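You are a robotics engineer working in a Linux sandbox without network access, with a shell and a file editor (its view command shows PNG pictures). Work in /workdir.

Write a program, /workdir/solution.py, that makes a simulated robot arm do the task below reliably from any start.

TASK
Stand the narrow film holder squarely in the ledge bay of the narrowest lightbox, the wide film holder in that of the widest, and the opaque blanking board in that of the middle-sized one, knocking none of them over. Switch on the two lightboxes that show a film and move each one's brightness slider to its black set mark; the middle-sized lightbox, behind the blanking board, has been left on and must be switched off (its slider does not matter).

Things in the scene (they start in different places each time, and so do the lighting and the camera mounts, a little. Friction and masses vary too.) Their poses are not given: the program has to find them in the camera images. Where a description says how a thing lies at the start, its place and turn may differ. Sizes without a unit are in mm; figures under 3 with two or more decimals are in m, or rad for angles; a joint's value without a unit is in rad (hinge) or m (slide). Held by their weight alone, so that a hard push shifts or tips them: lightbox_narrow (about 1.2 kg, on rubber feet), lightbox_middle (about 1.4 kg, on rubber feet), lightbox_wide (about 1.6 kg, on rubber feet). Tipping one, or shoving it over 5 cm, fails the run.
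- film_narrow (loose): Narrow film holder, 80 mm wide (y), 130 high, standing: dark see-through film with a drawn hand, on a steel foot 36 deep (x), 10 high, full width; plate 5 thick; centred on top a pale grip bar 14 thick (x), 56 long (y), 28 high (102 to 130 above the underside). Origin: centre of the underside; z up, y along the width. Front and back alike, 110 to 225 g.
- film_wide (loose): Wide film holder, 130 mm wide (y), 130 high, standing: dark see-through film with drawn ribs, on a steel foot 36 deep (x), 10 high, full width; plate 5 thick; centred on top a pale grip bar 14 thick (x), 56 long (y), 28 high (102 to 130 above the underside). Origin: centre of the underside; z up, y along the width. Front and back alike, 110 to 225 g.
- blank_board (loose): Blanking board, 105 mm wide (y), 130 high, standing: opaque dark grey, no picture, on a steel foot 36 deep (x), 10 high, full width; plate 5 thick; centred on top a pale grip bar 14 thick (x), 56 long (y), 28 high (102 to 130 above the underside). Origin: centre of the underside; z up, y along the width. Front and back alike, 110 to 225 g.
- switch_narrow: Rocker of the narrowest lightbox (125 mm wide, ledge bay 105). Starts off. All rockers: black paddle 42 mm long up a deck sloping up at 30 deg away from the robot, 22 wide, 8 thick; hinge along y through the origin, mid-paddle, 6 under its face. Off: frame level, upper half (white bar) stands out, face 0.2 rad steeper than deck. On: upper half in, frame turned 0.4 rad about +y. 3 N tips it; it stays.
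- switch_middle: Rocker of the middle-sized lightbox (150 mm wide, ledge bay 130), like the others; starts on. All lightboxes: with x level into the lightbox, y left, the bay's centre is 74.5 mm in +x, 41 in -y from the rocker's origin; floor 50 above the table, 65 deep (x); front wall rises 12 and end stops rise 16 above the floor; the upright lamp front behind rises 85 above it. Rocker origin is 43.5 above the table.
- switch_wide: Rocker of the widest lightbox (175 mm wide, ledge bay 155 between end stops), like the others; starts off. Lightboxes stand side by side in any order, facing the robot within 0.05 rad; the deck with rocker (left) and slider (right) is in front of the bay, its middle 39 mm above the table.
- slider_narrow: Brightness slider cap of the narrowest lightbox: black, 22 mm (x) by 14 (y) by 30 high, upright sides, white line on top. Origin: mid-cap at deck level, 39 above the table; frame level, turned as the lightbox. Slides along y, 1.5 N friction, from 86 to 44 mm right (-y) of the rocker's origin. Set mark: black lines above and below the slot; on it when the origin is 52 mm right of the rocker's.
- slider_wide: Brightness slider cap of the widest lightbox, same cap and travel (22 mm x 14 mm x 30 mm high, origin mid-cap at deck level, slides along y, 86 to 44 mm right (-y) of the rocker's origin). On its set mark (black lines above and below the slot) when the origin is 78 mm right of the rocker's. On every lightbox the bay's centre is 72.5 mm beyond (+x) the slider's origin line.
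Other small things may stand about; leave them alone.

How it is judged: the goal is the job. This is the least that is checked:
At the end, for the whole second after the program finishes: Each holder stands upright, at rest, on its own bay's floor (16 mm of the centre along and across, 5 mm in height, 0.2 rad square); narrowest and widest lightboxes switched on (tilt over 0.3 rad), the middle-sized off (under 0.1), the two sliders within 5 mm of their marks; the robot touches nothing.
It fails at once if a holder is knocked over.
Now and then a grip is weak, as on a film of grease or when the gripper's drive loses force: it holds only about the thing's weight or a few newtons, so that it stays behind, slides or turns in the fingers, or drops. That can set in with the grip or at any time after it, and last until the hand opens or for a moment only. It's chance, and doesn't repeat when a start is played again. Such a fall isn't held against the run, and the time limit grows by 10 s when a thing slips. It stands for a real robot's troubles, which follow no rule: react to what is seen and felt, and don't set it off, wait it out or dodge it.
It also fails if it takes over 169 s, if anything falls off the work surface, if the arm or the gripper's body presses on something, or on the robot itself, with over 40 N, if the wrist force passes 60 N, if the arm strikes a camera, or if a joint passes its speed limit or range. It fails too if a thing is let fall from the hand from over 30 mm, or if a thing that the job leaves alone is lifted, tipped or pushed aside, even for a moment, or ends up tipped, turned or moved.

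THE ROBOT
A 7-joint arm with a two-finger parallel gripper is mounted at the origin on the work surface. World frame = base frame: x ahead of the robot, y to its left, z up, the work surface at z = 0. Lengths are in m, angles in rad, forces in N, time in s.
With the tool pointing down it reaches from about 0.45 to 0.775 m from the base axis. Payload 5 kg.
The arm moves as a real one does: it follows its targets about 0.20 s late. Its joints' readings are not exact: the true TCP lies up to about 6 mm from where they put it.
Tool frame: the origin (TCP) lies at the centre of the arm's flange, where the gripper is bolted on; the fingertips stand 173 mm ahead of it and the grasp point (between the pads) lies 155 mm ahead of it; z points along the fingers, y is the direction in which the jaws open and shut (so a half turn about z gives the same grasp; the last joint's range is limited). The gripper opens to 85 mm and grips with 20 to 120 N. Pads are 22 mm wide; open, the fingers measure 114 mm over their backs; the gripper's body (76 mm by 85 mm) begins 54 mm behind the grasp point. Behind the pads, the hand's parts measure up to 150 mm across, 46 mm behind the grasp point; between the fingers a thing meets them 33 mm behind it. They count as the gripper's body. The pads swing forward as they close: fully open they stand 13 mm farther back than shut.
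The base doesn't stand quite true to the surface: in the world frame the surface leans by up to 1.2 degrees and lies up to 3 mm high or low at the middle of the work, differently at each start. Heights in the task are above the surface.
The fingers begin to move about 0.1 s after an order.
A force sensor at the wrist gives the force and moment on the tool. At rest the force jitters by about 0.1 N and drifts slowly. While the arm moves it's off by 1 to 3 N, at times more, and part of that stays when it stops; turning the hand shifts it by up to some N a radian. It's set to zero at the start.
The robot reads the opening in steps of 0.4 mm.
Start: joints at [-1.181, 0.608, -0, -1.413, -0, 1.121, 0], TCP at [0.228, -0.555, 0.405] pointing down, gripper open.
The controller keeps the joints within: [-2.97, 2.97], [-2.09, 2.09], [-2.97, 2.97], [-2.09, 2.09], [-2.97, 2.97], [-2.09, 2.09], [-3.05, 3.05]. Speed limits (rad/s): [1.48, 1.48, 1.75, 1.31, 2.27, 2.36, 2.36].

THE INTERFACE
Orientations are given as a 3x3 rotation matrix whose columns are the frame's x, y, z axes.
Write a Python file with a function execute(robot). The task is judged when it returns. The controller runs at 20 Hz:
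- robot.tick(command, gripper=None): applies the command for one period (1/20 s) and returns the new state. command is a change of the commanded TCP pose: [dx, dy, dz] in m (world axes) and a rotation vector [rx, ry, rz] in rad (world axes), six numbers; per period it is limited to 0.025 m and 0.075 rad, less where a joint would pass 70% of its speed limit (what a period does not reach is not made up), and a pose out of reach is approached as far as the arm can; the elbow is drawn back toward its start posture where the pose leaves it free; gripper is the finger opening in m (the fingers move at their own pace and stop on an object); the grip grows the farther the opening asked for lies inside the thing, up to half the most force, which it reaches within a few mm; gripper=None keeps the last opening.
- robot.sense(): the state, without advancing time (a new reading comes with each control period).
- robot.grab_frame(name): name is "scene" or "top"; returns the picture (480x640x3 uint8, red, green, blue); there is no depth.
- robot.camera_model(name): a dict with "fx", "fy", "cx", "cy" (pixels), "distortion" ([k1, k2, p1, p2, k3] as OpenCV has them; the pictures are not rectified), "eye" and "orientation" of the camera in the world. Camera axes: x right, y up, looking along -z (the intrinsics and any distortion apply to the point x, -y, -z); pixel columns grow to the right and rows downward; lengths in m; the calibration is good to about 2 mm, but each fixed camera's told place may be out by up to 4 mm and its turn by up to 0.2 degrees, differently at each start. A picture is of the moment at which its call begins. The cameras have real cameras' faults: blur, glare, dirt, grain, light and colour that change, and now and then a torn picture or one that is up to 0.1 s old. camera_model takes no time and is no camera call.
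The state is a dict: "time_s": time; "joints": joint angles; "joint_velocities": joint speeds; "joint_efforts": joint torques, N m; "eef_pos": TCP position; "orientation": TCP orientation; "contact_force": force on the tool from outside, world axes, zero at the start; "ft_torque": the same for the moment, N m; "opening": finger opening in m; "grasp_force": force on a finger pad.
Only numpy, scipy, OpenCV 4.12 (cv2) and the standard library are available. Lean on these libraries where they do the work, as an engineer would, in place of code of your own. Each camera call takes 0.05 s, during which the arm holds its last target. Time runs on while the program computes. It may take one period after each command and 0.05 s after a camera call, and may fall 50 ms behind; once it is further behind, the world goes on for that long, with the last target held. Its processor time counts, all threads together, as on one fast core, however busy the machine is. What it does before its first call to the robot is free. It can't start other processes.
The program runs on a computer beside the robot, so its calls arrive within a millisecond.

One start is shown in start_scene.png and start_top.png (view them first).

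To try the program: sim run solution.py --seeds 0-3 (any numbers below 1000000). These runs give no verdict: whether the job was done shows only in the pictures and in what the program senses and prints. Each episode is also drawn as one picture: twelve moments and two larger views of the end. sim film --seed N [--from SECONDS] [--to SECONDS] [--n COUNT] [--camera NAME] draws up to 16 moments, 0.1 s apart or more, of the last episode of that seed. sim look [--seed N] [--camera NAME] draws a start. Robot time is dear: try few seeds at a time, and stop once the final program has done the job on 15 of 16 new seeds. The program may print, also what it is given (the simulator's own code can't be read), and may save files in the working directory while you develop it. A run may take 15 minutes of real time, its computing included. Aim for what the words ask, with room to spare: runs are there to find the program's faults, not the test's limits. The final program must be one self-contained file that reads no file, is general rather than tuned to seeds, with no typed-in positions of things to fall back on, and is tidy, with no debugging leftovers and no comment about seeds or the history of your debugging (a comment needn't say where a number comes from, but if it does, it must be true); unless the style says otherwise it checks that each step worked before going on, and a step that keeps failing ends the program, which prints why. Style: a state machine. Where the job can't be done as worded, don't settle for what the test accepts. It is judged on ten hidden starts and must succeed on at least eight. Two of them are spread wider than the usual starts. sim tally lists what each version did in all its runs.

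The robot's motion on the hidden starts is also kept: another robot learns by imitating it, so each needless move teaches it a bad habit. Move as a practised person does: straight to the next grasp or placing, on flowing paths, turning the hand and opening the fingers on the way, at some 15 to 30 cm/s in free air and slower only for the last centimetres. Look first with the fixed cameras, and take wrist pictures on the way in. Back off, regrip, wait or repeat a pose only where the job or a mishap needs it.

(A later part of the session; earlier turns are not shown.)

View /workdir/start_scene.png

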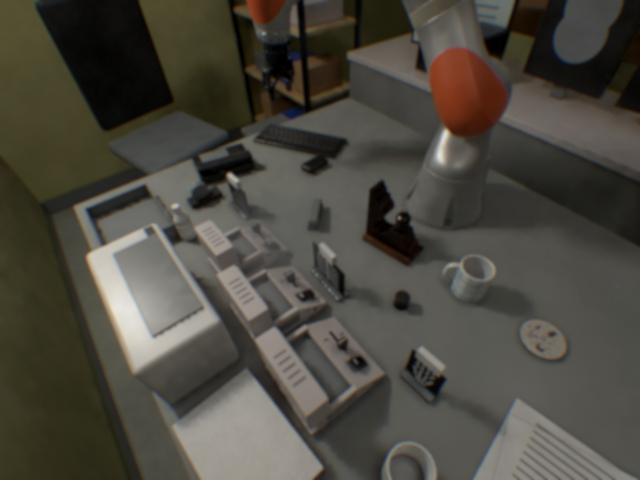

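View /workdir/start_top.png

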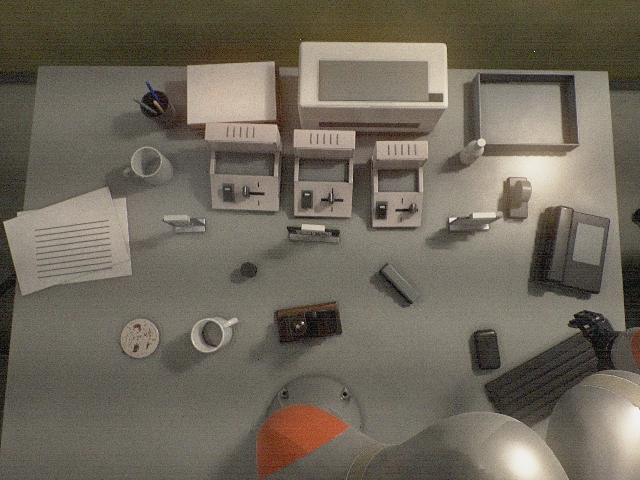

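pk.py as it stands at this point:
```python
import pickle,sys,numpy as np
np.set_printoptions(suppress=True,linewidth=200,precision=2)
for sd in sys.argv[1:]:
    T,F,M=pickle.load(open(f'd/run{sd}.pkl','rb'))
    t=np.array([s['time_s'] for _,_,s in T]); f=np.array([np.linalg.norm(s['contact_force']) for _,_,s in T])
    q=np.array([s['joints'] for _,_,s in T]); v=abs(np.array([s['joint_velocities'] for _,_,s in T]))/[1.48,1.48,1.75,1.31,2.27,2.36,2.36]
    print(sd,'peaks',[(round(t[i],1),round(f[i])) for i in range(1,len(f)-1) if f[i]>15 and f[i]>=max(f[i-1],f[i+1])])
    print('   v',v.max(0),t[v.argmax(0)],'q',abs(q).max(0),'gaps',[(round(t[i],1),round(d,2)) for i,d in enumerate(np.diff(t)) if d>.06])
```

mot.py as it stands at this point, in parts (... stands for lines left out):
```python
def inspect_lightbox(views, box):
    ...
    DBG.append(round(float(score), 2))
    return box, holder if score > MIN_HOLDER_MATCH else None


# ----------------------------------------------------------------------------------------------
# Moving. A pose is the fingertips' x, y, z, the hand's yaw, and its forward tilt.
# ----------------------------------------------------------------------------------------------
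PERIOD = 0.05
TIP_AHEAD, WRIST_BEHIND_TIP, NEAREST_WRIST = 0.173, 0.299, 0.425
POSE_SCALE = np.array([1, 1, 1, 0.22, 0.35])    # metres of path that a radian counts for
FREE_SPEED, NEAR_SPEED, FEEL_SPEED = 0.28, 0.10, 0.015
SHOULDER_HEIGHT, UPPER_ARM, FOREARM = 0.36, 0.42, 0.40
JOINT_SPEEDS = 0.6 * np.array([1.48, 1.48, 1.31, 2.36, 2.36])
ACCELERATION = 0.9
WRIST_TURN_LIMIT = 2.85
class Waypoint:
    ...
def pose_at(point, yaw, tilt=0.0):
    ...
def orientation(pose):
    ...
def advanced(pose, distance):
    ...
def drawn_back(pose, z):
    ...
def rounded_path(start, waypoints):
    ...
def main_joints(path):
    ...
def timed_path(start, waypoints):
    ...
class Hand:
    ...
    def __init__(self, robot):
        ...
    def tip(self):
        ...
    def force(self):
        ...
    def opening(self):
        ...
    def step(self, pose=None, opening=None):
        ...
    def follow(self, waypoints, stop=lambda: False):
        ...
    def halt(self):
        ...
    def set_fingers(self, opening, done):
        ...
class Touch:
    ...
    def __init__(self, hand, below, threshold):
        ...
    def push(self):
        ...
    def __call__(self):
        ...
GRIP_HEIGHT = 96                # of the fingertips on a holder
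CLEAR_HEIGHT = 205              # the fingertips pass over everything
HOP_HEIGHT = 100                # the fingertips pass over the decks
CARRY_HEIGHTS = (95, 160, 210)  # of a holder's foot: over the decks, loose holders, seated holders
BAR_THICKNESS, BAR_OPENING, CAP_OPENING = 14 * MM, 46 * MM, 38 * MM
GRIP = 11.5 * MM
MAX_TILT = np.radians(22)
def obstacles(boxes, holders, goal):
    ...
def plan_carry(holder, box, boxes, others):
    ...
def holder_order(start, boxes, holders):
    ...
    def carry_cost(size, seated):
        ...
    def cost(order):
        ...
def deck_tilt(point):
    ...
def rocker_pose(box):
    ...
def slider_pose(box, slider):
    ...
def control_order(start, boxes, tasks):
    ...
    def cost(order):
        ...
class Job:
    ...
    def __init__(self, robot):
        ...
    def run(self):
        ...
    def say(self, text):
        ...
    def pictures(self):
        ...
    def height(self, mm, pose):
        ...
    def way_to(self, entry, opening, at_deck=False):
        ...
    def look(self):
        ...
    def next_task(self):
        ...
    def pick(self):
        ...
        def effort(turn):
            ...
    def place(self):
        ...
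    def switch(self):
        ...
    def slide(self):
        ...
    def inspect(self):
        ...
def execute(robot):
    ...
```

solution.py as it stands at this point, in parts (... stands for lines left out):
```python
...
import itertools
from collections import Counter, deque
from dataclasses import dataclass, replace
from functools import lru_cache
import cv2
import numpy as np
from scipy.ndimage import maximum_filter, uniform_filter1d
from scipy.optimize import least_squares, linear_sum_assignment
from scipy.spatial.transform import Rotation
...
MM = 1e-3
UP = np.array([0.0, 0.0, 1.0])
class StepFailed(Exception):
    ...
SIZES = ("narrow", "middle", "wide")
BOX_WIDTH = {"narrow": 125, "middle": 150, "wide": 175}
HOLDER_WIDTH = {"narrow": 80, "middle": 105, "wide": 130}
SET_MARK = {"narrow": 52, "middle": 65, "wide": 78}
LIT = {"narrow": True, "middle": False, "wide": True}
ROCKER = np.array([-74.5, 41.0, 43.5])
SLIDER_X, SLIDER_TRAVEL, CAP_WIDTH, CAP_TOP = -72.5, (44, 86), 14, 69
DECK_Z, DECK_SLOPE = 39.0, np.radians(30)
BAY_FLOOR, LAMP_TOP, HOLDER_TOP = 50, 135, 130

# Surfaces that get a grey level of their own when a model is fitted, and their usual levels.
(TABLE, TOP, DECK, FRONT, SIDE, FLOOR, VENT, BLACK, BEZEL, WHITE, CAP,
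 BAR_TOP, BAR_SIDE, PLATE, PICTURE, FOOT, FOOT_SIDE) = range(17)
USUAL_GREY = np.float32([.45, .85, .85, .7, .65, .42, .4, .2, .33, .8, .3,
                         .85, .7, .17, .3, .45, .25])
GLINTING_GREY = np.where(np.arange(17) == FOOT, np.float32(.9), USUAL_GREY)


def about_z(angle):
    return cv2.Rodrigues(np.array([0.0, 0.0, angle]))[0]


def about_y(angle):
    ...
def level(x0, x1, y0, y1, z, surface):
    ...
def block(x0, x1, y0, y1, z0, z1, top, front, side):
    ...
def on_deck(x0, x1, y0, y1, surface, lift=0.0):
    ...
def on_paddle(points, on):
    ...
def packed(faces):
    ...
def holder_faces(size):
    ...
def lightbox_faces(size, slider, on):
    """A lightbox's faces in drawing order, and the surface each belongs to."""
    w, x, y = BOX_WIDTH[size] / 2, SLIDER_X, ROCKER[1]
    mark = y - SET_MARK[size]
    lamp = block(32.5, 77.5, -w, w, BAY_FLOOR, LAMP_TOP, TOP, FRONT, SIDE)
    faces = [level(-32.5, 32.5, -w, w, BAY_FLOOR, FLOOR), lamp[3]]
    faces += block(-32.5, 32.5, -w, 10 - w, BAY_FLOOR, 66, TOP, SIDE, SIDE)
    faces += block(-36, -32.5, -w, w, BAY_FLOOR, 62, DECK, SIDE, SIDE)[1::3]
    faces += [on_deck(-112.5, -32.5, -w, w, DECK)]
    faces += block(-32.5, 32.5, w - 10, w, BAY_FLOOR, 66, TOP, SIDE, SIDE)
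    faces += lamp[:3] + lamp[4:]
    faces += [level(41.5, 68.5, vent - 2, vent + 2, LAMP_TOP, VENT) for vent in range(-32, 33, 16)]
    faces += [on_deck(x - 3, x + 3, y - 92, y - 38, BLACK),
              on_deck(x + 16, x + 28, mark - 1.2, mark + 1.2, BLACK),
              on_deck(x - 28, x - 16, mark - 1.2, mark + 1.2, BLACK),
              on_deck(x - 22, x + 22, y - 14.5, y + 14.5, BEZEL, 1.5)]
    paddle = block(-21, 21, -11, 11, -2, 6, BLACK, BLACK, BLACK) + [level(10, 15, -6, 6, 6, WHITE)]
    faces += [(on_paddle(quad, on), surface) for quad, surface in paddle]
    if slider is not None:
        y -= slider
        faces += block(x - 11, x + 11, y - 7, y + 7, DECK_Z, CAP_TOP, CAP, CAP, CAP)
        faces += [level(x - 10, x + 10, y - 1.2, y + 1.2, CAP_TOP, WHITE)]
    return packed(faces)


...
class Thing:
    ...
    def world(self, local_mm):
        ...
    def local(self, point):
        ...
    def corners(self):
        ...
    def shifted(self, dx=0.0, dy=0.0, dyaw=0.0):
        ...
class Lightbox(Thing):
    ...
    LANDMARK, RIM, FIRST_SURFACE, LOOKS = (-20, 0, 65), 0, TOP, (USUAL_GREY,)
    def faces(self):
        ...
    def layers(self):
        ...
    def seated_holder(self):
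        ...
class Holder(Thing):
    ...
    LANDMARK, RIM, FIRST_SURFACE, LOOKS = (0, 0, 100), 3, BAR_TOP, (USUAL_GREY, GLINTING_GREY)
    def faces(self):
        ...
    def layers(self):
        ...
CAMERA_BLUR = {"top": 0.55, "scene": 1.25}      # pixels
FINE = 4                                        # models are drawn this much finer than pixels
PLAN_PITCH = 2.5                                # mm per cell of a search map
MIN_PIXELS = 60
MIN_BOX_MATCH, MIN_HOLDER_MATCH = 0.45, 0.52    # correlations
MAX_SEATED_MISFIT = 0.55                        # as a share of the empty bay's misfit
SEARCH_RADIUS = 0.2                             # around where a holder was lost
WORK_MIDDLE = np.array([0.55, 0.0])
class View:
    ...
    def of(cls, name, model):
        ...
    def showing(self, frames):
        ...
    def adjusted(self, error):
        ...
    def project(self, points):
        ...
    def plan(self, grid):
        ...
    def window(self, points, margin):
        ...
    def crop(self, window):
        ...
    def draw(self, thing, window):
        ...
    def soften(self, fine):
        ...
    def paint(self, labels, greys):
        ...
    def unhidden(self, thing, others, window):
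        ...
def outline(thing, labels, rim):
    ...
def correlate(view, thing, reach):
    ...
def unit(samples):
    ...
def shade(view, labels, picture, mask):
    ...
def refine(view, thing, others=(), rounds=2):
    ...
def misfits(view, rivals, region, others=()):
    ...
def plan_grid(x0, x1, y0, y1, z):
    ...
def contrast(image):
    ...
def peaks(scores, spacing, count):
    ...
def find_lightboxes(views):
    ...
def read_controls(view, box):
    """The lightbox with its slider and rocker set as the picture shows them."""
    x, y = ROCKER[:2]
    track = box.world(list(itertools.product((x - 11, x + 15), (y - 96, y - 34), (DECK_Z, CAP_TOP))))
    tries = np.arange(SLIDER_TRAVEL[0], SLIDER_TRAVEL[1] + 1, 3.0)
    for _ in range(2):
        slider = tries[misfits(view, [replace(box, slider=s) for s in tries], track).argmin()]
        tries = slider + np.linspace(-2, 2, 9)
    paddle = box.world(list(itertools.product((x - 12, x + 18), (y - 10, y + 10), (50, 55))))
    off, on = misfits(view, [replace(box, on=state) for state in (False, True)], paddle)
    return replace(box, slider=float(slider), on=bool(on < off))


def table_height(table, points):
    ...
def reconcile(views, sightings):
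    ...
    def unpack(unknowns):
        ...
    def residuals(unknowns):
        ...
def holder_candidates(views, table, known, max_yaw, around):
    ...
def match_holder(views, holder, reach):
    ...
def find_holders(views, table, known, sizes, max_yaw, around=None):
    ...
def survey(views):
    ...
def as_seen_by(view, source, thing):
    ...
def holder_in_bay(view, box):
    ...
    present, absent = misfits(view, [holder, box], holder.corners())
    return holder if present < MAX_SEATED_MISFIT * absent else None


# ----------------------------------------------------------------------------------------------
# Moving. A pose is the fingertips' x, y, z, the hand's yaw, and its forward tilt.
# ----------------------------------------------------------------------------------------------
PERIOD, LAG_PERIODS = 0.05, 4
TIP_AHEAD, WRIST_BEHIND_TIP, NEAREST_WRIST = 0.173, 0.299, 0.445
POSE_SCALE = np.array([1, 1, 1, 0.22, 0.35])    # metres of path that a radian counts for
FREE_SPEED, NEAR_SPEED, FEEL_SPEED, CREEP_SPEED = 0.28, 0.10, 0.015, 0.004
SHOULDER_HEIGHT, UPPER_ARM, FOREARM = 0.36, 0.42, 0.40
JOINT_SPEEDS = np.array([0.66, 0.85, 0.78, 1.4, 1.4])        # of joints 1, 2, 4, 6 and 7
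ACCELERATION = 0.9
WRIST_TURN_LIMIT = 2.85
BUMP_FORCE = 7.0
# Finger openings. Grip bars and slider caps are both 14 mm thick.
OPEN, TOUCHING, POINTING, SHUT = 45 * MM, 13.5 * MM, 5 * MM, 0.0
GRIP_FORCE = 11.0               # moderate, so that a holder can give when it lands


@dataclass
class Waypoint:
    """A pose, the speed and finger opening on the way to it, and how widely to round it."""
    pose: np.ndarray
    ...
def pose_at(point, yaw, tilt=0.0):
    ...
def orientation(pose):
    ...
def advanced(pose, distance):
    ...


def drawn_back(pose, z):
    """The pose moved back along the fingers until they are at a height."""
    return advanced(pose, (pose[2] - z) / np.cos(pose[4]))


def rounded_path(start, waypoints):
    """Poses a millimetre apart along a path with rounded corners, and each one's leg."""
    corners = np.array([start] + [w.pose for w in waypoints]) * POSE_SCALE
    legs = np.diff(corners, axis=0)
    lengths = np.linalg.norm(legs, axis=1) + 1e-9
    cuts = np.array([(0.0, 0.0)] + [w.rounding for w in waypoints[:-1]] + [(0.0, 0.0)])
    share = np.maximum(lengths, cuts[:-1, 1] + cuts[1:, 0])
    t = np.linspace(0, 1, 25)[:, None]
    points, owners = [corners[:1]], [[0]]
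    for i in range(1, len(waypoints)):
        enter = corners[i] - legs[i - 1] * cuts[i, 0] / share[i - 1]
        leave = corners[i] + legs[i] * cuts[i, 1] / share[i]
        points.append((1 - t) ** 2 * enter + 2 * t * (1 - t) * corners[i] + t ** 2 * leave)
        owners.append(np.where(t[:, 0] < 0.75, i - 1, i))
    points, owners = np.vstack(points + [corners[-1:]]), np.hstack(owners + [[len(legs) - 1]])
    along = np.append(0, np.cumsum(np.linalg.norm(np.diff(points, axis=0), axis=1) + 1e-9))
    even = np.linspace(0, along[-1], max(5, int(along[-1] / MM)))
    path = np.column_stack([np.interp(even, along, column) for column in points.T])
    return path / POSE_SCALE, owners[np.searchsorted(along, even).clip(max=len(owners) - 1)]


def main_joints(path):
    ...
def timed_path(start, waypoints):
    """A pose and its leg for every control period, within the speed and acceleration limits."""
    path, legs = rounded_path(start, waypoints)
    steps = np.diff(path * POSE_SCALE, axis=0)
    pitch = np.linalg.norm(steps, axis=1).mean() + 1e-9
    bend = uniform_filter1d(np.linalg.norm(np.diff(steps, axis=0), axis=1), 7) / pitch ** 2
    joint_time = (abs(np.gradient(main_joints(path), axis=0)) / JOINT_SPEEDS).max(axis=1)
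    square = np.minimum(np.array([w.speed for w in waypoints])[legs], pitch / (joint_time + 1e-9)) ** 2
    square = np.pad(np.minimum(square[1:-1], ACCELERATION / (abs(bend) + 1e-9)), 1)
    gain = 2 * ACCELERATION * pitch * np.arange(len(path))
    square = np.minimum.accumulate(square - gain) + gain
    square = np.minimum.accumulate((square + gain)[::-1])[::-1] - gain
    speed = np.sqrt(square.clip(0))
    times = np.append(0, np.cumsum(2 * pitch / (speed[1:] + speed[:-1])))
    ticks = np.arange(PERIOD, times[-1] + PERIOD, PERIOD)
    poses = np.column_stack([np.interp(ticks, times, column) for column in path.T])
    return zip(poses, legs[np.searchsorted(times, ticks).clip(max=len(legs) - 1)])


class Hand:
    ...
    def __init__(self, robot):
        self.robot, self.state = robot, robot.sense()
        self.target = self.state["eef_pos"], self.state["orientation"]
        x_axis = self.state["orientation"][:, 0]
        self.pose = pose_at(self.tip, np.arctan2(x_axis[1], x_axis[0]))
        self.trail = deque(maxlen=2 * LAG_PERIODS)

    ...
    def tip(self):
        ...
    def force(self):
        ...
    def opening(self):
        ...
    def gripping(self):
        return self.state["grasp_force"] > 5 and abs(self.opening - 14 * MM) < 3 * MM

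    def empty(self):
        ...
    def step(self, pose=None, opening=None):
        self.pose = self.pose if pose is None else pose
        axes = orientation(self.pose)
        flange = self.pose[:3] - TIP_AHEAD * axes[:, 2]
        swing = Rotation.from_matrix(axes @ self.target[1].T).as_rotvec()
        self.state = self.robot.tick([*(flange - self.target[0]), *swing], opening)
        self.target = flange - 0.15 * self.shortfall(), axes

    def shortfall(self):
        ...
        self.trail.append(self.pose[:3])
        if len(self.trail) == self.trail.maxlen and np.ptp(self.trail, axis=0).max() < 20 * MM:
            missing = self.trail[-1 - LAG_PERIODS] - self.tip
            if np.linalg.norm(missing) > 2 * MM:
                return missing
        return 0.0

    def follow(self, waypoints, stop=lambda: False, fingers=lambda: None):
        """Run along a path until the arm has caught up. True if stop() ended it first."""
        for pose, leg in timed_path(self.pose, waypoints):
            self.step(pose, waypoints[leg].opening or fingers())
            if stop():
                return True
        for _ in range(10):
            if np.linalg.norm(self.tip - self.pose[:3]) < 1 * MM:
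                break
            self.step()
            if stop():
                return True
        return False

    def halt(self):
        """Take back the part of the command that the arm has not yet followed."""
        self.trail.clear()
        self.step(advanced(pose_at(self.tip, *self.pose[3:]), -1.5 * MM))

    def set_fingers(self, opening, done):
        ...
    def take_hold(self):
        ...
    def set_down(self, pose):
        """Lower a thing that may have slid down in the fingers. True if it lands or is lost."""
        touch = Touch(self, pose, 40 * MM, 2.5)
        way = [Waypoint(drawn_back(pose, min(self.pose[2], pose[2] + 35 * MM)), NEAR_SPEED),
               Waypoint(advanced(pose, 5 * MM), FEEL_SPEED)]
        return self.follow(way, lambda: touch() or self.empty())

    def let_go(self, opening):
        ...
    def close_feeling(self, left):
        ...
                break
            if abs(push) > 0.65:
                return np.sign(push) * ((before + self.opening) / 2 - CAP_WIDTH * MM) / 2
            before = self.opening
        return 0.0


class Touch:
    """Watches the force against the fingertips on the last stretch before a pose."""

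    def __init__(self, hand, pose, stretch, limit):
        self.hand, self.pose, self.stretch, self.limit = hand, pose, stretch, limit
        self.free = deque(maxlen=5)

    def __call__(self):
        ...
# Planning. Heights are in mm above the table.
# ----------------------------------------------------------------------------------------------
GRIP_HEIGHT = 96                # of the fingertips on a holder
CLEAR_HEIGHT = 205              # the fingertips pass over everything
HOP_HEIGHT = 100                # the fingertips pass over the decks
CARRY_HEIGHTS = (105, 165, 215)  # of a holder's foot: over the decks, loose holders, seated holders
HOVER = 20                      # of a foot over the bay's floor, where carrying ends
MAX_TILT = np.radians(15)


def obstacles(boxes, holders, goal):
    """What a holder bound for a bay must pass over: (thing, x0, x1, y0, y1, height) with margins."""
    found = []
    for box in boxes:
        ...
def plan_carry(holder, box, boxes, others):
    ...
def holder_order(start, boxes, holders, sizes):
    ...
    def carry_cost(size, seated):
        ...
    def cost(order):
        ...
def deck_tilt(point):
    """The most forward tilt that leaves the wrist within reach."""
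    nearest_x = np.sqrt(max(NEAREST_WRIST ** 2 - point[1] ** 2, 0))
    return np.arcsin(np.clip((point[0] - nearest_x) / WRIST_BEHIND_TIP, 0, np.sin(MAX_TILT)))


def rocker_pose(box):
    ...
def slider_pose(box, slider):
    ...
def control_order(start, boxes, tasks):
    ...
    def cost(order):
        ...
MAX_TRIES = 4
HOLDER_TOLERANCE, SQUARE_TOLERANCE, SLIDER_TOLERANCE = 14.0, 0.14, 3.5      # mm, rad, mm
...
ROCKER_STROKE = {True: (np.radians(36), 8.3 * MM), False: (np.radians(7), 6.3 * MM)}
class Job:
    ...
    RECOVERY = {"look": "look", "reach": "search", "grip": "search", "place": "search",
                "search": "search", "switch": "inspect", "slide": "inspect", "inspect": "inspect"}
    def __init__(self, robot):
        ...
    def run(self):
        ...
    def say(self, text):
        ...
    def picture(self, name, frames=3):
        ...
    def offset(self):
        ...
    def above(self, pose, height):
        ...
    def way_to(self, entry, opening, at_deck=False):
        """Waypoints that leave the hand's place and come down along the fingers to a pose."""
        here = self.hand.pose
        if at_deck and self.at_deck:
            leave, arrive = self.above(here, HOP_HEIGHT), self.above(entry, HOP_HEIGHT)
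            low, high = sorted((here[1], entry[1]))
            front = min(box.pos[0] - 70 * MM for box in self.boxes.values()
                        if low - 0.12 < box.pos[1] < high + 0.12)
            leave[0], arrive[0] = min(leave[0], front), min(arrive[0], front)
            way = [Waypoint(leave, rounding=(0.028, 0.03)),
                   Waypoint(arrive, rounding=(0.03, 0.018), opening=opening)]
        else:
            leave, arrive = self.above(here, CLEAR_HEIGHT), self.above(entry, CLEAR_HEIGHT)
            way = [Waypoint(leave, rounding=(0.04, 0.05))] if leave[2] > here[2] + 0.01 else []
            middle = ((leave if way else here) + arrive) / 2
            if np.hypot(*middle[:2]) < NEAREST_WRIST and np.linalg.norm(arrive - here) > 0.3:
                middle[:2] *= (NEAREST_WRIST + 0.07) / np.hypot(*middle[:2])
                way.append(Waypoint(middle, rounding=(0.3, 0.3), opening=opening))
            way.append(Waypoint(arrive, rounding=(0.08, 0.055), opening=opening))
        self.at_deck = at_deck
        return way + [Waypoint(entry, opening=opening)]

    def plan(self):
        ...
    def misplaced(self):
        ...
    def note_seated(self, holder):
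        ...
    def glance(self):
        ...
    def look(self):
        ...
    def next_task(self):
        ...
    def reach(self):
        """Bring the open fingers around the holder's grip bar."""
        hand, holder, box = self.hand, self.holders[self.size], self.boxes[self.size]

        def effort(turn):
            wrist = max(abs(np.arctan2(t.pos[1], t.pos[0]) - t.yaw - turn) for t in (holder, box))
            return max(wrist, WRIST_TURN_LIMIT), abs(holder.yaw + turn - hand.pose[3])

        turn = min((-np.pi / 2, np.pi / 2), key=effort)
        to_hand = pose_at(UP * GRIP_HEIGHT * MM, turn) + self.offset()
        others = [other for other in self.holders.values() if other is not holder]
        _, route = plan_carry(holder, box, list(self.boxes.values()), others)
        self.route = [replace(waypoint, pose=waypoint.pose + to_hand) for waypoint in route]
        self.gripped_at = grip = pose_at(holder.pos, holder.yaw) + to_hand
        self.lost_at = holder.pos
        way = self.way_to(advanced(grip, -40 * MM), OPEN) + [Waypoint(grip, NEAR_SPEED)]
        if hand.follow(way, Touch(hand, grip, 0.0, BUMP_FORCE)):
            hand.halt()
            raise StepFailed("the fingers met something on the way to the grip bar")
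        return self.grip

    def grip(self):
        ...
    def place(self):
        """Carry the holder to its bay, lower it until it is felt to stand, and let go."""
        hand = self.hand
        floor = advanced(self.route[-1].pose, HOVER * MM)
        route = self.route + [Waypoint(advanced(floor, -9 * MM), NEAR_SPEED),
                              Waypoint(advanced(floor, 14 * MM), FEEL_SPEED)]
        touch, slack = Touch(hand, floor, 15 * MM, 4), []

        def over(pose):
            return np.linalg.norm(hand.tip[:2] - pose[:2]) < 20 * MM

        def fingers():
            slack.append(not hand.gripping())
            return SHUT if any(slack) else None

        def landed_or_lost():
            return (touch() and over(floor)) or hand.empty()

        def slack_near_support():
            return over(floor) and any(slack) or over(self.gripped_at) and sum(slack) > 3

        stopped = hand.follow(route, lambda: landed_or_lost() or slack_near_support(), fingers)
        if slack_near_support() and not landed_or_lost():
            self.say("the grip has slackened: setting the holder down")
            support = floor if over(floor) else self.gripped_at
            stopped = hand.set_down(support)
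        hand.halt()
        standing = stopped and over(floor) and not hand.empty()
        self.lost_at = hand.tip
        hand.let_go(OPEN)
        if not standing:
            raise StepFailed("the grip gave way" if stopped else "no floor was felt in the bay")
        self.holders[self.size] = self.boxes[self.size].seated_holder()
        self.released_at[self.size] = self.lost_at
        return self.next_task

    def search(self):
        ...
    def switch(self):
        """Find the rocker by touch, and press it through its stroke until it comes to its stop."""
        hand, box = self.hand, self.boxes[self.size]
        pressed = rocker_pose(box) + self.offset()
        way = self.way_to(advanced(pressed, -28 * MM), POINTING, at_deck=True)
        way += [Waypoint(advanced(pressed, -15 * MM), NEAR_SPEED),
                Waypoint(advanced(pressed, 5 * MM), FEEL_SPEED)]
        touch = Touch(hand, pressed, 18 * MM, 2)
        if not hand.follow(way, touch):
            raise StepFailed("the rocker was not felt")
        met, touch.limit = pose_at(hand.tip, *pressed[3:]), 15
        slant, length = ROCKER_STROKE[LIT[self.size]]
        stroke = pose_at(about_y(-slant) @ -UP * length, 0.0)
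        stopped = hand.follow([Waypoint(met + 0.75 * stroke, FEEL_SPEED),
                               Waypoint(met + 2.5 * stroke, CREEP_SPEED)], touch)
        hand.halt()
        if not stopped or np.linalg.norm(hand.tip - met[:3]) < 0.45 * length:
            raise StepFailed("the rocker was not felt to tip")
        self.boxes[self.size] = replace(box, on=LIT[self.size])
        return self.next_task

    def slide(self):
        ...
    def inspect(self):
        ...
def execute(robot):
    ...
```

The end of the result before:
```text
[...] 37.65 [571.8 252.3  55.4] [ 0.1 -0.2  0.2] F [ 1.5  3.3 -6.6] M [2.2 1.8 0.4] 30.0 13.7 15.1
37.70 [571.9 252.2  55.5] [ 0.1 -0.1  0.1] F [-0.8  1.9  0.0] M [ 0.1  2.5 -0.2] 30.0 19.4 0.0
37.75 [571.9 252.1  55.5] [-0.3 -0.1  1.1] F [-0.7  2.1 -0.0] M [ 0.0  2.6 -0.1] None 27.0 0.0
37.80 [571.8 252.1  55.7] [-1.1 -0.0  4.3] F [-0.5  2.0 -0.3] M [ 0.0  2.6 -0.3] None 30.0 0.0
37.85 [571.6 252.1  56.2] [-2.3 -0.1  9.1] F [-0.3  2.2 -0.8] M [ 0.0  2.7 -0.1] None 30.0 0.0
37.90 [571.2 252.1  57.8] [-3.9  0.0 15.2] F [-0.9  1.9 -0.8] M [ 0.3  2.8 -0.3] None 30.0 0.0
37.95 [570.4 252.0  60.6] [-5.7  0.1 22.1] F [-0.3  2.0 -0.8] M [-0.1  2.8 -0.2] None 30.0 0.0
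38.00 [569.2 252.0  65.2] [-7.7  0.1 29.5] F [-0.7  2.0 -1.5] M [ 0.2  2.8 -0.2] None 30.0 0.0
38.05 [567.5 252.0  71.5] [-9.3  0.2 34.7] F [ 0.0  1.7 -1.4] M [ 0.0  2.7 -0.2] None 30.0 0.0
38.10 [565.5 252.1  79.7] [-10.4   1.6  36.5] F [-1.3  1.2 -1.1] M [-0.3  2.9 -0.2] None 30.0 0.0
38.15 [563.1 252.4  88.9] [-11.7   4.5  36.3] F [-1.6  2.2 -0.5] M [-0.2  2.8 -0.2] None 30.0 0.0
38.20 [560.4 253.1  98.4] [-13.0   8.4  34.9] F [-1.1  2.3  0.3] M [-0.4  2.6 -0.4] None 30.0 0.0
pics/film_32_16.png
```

```bash
cd /workdir; cat > an.py <<'E'
import pickle,numpy as np,cv2
from scipy.signal import lfilter
from scipy.optimize import least_squares
np.set_printoptions(suppress=True,precision=3,linewidth=200)
for sd in range(9,16):
    T,F,M=pickle.load(open(f'd/run{sd}.pkl','rb'))
    T1=T[:int(13/.05)]
    u=np.cumsum([c[:3] for c,_,_ in T1],0); y=np.array([s['eef_pos'] for _,_,s in T1]); y=y-y[0]
    n=min(len(u),150)
    def r(p): return (lfilter([p[1],p[2],1-p[1]-p[2]],[1,-p[0]],u[:n],axis=0)*(1-p[0])-y[:n]).ravel()*1e3
    f=least_squares(r,[.6,0,.5]); 
    g=np.array([s['grasp_force'] for _,_,s in T]); runs=np.split(np.arange(len(g)),np.flatnonzero(np.diff(g>8))+1)
    print(sd,f.x,abs(f.fun).max().round(2),[(g[r[8]].round(1),g[r[8:-8]].min().round(1),g[r[8:-8]].max().round(1)) for r in runs if g[r[0]]>8 and len(r)>40])
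T,F,M=pickle.load(open('d/run16.pkl','rb'))
tops=[f for k,n,f in F if n=='top']; print(len(tops))
cv2.imwrite('pics/z1.png',np.vstack([cv2.resize(tops[i][90:290,100:560,::-1],None,fx=2.6,fy=2.6,interpolation=cv2.INTER_CUBIC) for i in (0,-8,-5)]))
E
python3 an.py | sed 's/np.float64//g'
```

View /workdir/pics/z1.png

```text
9 [ 0.644  0.271 -0.554] 1.55 [((15.2), (15.2), (15.2)), ((14.1), (14.1), (14.2)), ((14.5), (14.5), (14.6))]
10 [ 0.641  0.242 -0.522] 1.67 [((15.1), (15.1), (15.1)), ((15.3), (15.3), (15.3)), ((15.3), (15.3), (15.4))]
11 [ 0.644  0.225 -0.465] 1.42 [((15.1), (15.1), (15.1)), ((14.4), (14.4), (14.4)), ((14.7), (14.6), (14.7))]
12 [ 0.644  0.219 -0.454] 1.33 [((15.3), (15.3), (15.4)), ((15.3), (15.3), (15.3)), ((15.4), (15.4), (15.4))]
13 [ 0.644  0.266 -0.547] 1.73 [((15.2), (15.2), (15.2)), ((14.9), (14.9), (14.9)), ((15.0), (15.0), (15.0))]
14 [ 0.641  0.301 -0.637] 1.1 [((15.3), (15.3), (15.4)), ((14.6), (14.6), (14.6)), ((14.9), (14.9), (15.0))]
15 [ 0.644  0.222 -0.457] 1.73 [((14.9), (14.9), (14.9)), ((14.8), (14.8), (14.8)), ((14.9), (14.9), (14.9))]
13
```

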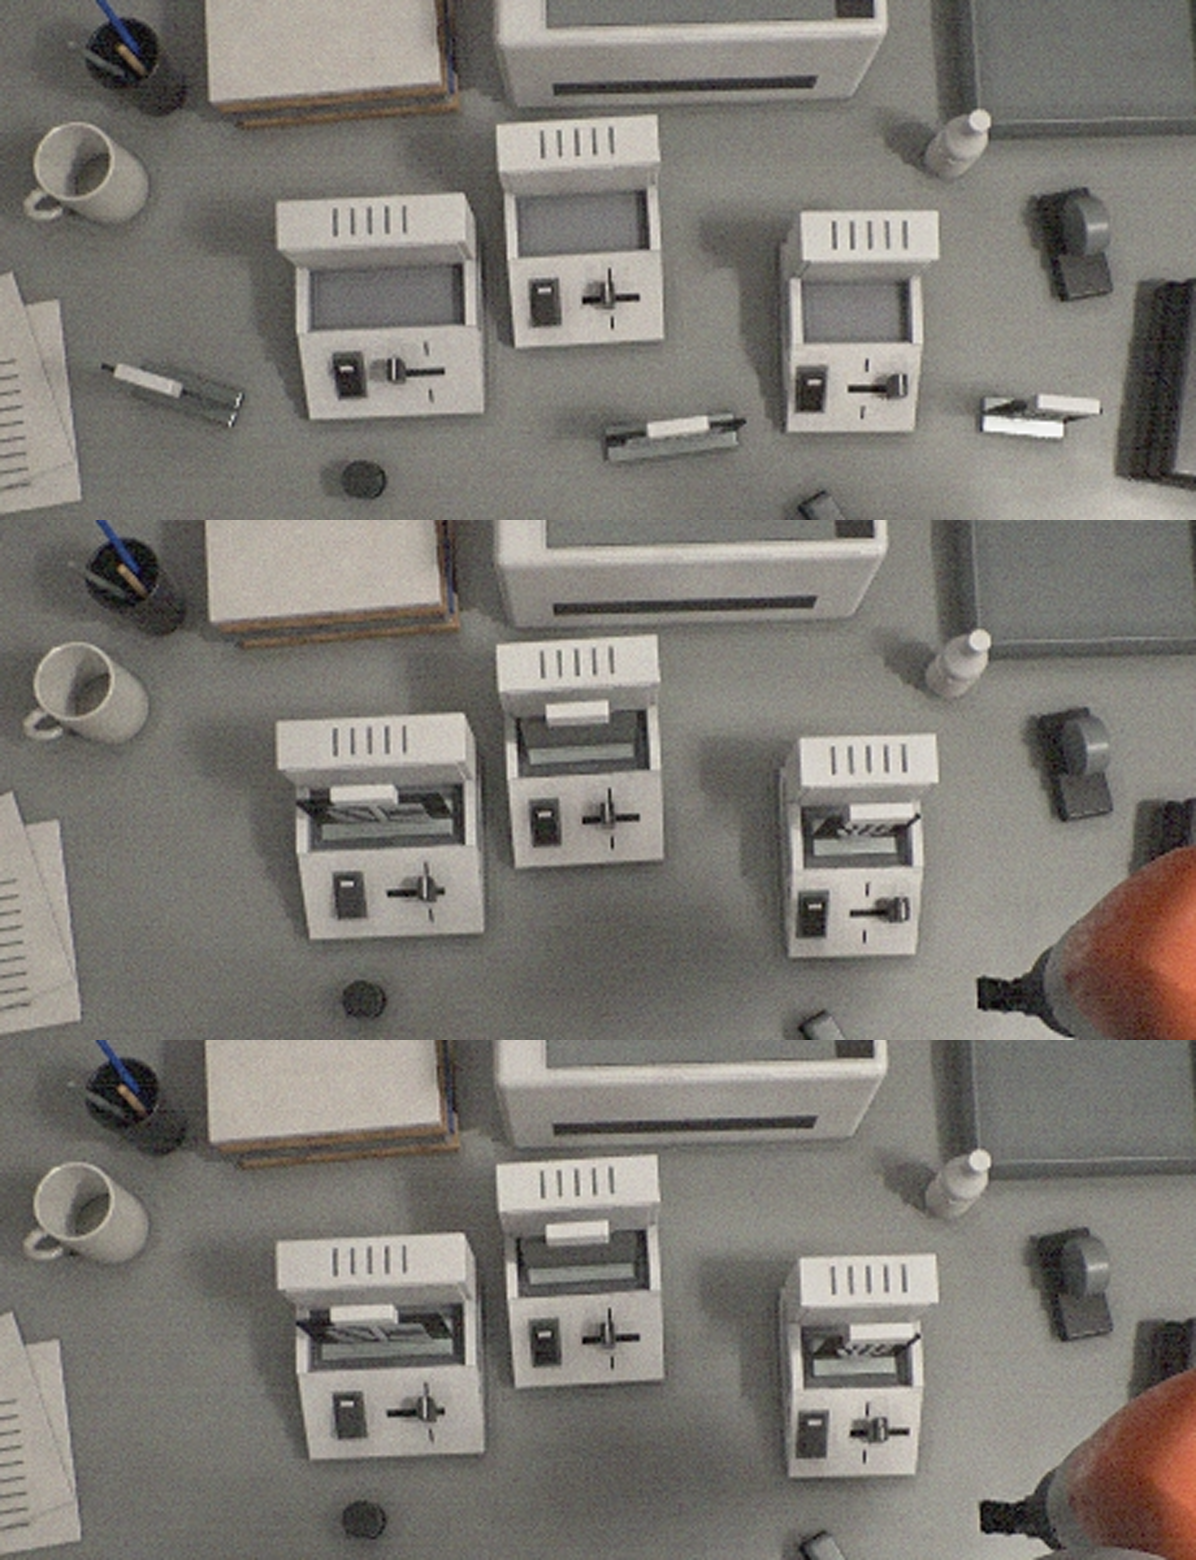

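```bash
cd /workdir; python3 - <<'E'
t=open('solution.py').read()
def rep(a,b):
    global t
    assert a in t,a
    t=t.replace(a,b)
rep('''WHITE, CAP,
 BAR_TOP, BAR_SIDE, PLATE, PICTURE, FOOT, FOOT_SIDE) = range(17)
USUAL_GREY = np.float32([.45, .85, .85, .7, .65, .42, .4, .2, .33, .8, .3,''','''WHITE, CAP, CAP_SIDE,
 BAR_TOP, BAR_SIDE, PLATE, PICTURE, FOOT, FOOT_SIDE) = SURFACES = np.arange(18).tolist()
USUAL_GREY = np.float32([.45, .85, .85, .7, .65, .42, .4, .2, .33, .8, .3, .3,''')
rep('= SURFACES = np.arange(18).tolist()','= range(18)')
rep('np.arange(17) == FOOT','np.arange(len(USUAL_GREY)) == FOOT')
rep('CAP_TOP, CAP, CAP, CAP)','CAP_TOP, CAP, CAP, CAP_SIDE)')
rep('SLIDER_TRAVEL[1] + 1, 3.0)','SLIDER_TRAVEL[1] + 1, 2.0)')
rep('np.linspace(-2, 2, 9)','np.linspace(-1.5, 1.5, 7)')
# reach
rep('PERIOD, LAG_PERIODS = 0.05, 4','''PERIOD = 0.05
LAG_DELAY, LAG_GAIN = 2, 0.356  # the arm follows its target so many periods late, and smoothed''')
rep('TIP_AHEAD, WRIST_BEHIND_TIP, NEAREST_WRIST = 0.173, 0.299, 0.445','''TIP_AHEAD, WRIST_BEHIND_TIP = 0.173, 0.299
NEAREST_WRIST, EASY_WRIST = 0.417, 0.445        # from the shoulder: at the least, and with ease''')
rep('def rounded_path','''def most_tilt(point, wrist_distance):
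    """The forward tilt beyond which the wrist comes nearer to the shoulder than a distance."""
    x, y, z = point[..., 0], point[..., 1], point[..., 2] - SHOULDER_HEIGHT
    sine = ((x * x + y * y + z * z + WRIST_BEHIND_TIP ** 2 - wrist_distance ** 2)
            / (2 * WRIST_BEHIND_TIP * np.hypot(x, z)))
    return np.where(sine < 1, np.arctan2(z, x) + np.arcsin(np.minimum(sine, 1)), np.pi / 2)


def rounded_path''')
rep('''    path, legs = rounded_path(start, waypoints)
''','''    path, legs = rounded_path(start, waypoints)
    excess = np.maximum(path[:, 4] - most_tilt(path, NEAREST_WRIST), 0)
    path[:, 4] -= uniform_filter1d(excess, 21, mode="nearest")
''')
rep('''    nearest_x = np.sqrt(max(NEAREST_WRIST ** 2 - point[1] ** 2, 0))
    return np.arcsin(np.clip((point[0] - nearest_x) / WRIST_BEHIND_TIP, 0, np.sin(MAX_TILT)))''',
'''    """The hand's tilt over a deck: away from the holders, as far as the arm's reach allows."""
    return min(np.clip(most_tilt(point, EASY_WRIST), MIN_TILT, MAX_TILT),
               float(most_tilt(point, NEAREST_WRIST)))''')
rep('''    """The most forward tilt that leaves the wrist within reach."""
''','')
rep('MAX_TILT = np.radians(15)','MIN_TILT, MAX_TILT = np.radians([6, 15])')
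rep('< NEAREST_WRIST and np','< EASY_WRIST and np'); rep('(NEAREST_WRIST + 0.07)','(EASY_WRIST + 0.07)')
rep('''        self.trail = deque(maxlen=2 * LAG_PERIODS)
''','''        self.expected = np.tile(self.target[0], (LAG_DELAY + 1, 1))     # flange, then targets due
''')
a=t.index('        self.state = self.robot.tick'); b=t.index('    def follow')
t=t[:a]+'''        before = self.state["time_s"]
        self.state = self.robot.tick([*(flange - self.target[0]), *swing], opening)
        for _ in range(round((self.state["time_s"] - before) / PERIOD)):
            advance = LAG_GAIN * (self.expected[1] - self.expected[0])
            self.expected = np.vstack([self.expected[0] + advance, self.expected[2:], flange])
        # The controller drops motion that it cannot make at once; the next period makes it up.
        dropped = self.expected[0] - self.state["eef_pos"]
        if np.linalg.norm(dropped) < 1.5 * MM + 0.1 * np.linalg.norm(flange - self.expected[0]):
            dropped = 0.0
        self.expected -= dropped
        self.target = flange - dropped, axes

'''+t[b:]
rep('        self.trail.clear()\n','')
rep('0.28, 0.10, 0.015, 0.004','0.28, 0.10, 0.012, 0.004')
rep('advanced(floor, -9 * MM)','advanced(floor, -8 * MM)')
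rep('advanced(pressed, -15 * MM)','advanced(pressed, -14 * MM)')
rep('''        way = [Waypoint(drawn_back(pose, min(self.pose[2], pose[2] + 35 * MM)), NEAR_SPEED),
''','''        way = [Waypoint(drawn_back(pose, self.pose[2]), NEAR_SPEED, (0.02, 0.02)),
               Waypoint(drawn_back(pose, min(self.pose[2], pose[2] + 35 * MM)), NEAR_SPEED),
''')
a=t.index('        touch, slack = Touch'); b=t.index('        hand.halt()\n        standing')
t=t[:a]+'''        touch, grip = Touch(hand, floor, 15 * MM, 4), GripWatch(hand)

        def over(pose):
            return np.linalg.norm(hand.tip[:2] - pose[:2]) < 20 * MM

        def landed_or_lost():
            return (touch() and over(floor)) or hand.empty()

        def slipping_near_support():
            return grip.changed() if over(floor) else over(self.gripped_at) and grip.weak()

        stopped = hand.follow(route, lambda: landed_or_lost() or slipping_near_support(), grip.order)
        if slipping_near_support() and not landed_or_lost():
            self.say("the holder may have slid in the fingers: setting it down gently")
            stopped = hand.set_down(floor if over(floor) else self.gripped_at)
'''+t[b:]
rep('''class Touch:''','''class GripWatch:
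    """Follows the force on the pads while a thing is carried."""
    SETTLING = 8                                # periods in which a fresh grip still changes

    def __init__(self, hand):
        self.hand, self.forces = hand, []

    def order(self):
        """Take a reading. Returns the order for the fingers: to tighten once the grip is slack."""
        self.forces.append(self.hand.state["grasp_force"])
        return SHUT if min(self.forces) < SLACK_FORCE else None

    def weak(self):
        return len(self.forces) > 3 and max(self.forces[-4:]) < SLACK_FORCE

    def changed(self):
        settled = self.forces[self.SETTLING:] or self.forces
        return np.ptp(settled) > 1.5 or min(self.forces) < SLACK_FORCE


class Touch:''')
rep('self.state["grasp_force"] > 5 and','self.state["grasp_force"] > SLACK_FORCE and')
rep('GRIP_FORCE = 11.0               # moderate, so that a holder can give when it lands','GRIP_FORCE, SLACK_FORCE = 11.0, 5.0             # a moderate grip lets a holder give as it lands')
open('solution.py','w').write(t)
E
cat > ts.py <<'E'
import pickle,sys,glob,time
from solution import *
for sd in sys.argv[1:]:
    T,F,M=pickle.load(open(f'd/run{sd}.pkl','rb'))
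    V={c:View.of(c,M[c]).showing([f for k,n,f in F if n==c][:3]) for c in('top','scene')}
    V,Tb,B,H=survey(V)
    out=[]
    for s,b in B.items():
        b=refine(V['top'],b,rounds=1)
        x,y=ROCKER[:2]
        track = b.world(list(itertools.product((x - 11, x + 15), (y - 96, y - 34), (DECK_Z, CAP_TOP))))
        tr=np.arange(44,87,1.); m=np.log(misfits(V['top'],[replace(b,slider=q) for q in tr],track)); m2=np.log(misfits(V['scene'],[replace(b,slider=q) for q in tr],track))
        k=m.argmin(); far=abs(tr-tr[k])>4
        out.append((b.slider,round(float(m[far].min()-m[k]),2),float(tr[m2.argmin()]),float(tr[(m+m2).argmin()])))
    print(sd,out)
E
export OMP_NUM_THREADS=1 OPENBLAS_NUM_THREADS=1; python3 ts.py $(seq 1 16)
```

```text
1 [(83.0, 0.92, 86.0, 86.0), (45.5, 0.5, 50.0, 50.0), (56.0, 0.52, 60.0, 58.0)]
2 [(76.5, 0.52, 79.0, 77.0), (82.0, 0.55, 84.0, 83.0), (57.5, 0.49, 59.0, 58.0)]
3 [(75.5, 0.51, 77.0, 76.0), (56.5, 0.51, 60.0, 60.0), (58.0, 0.48, 60.0, 59.0)]
4 [(72.5, 0.82, 72.0, 72.0), (76.5, 0.54, 80.0, 77.0), (53.0, 0.96, 59.0, 53.0)]
5 [(73.0, 0.55, 76.0, 74.0), (86.0, 0.47, 86.0, 86.0), (47.5, 0.24, 48.0, 48.0)]
6 [(83.0, 0.83, 86.0, 84.0), (61.5, 0.68, 65.0, 62.0), (52.5, 0.66, 55.0, 53.0)]
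7 [(73.0, 0.75, 73.0, 73.0), (65.0, 0.96, 66.0, 65.0), (49.5, 0.63, 50.0, 50.0)]
8 [(80.5, 0.39, 83.0, 81.0), (67.0, 0.63, 71.0, 70.0), (49.5, 0.48, 52.0, 50.0)]
9 [(72.5, 0.31, 77.0, 76.0), (70.0, 0.28, 73.0, 73.0), (58.0, 0.19, 59.0, 59.0)]
10 [(78.0, 0.28, 82.0, 81.0), (58.5, 0.54, 61.0, 59.0), (54.5, 0.61, 56.0, 55.0)]
11 [(74.5, 0.53, 75.0, 75.0), (80.0, 0.15, 85.0, 85.0), (45.5, 0.96, 47.0, 46.0)]
12 [(79.5, 0.21, 82.0, 80.0), (52.0, 0.7, 55.0, 52.0), (54.5, 0.79, 57.0, 55.0)]
13 [(77.0, 0.44, 81.0, 77.0), (80.5, 0.59, 83.0, 81.0), (45.5, 0.13, 44.0, 44.0)]
14 [(83.5, 0.53, 85.0, 84.0), (47.5, 0.62, 48.0, 47.0), (57.0, 0.53, 58.0, 57.0)]
15 [(82.5, 0.65, 84.0, 83.0), (75.5, 0.73, 77.0, 76.0), (46.5, 0.83, 49.0, 47.0)]
16 [(80.0, 0.3, 81.0, 80.0), (61.0, 0.61, 62.0, 61.0), (48.5, 0.62, 49.0, 48.0)]
```

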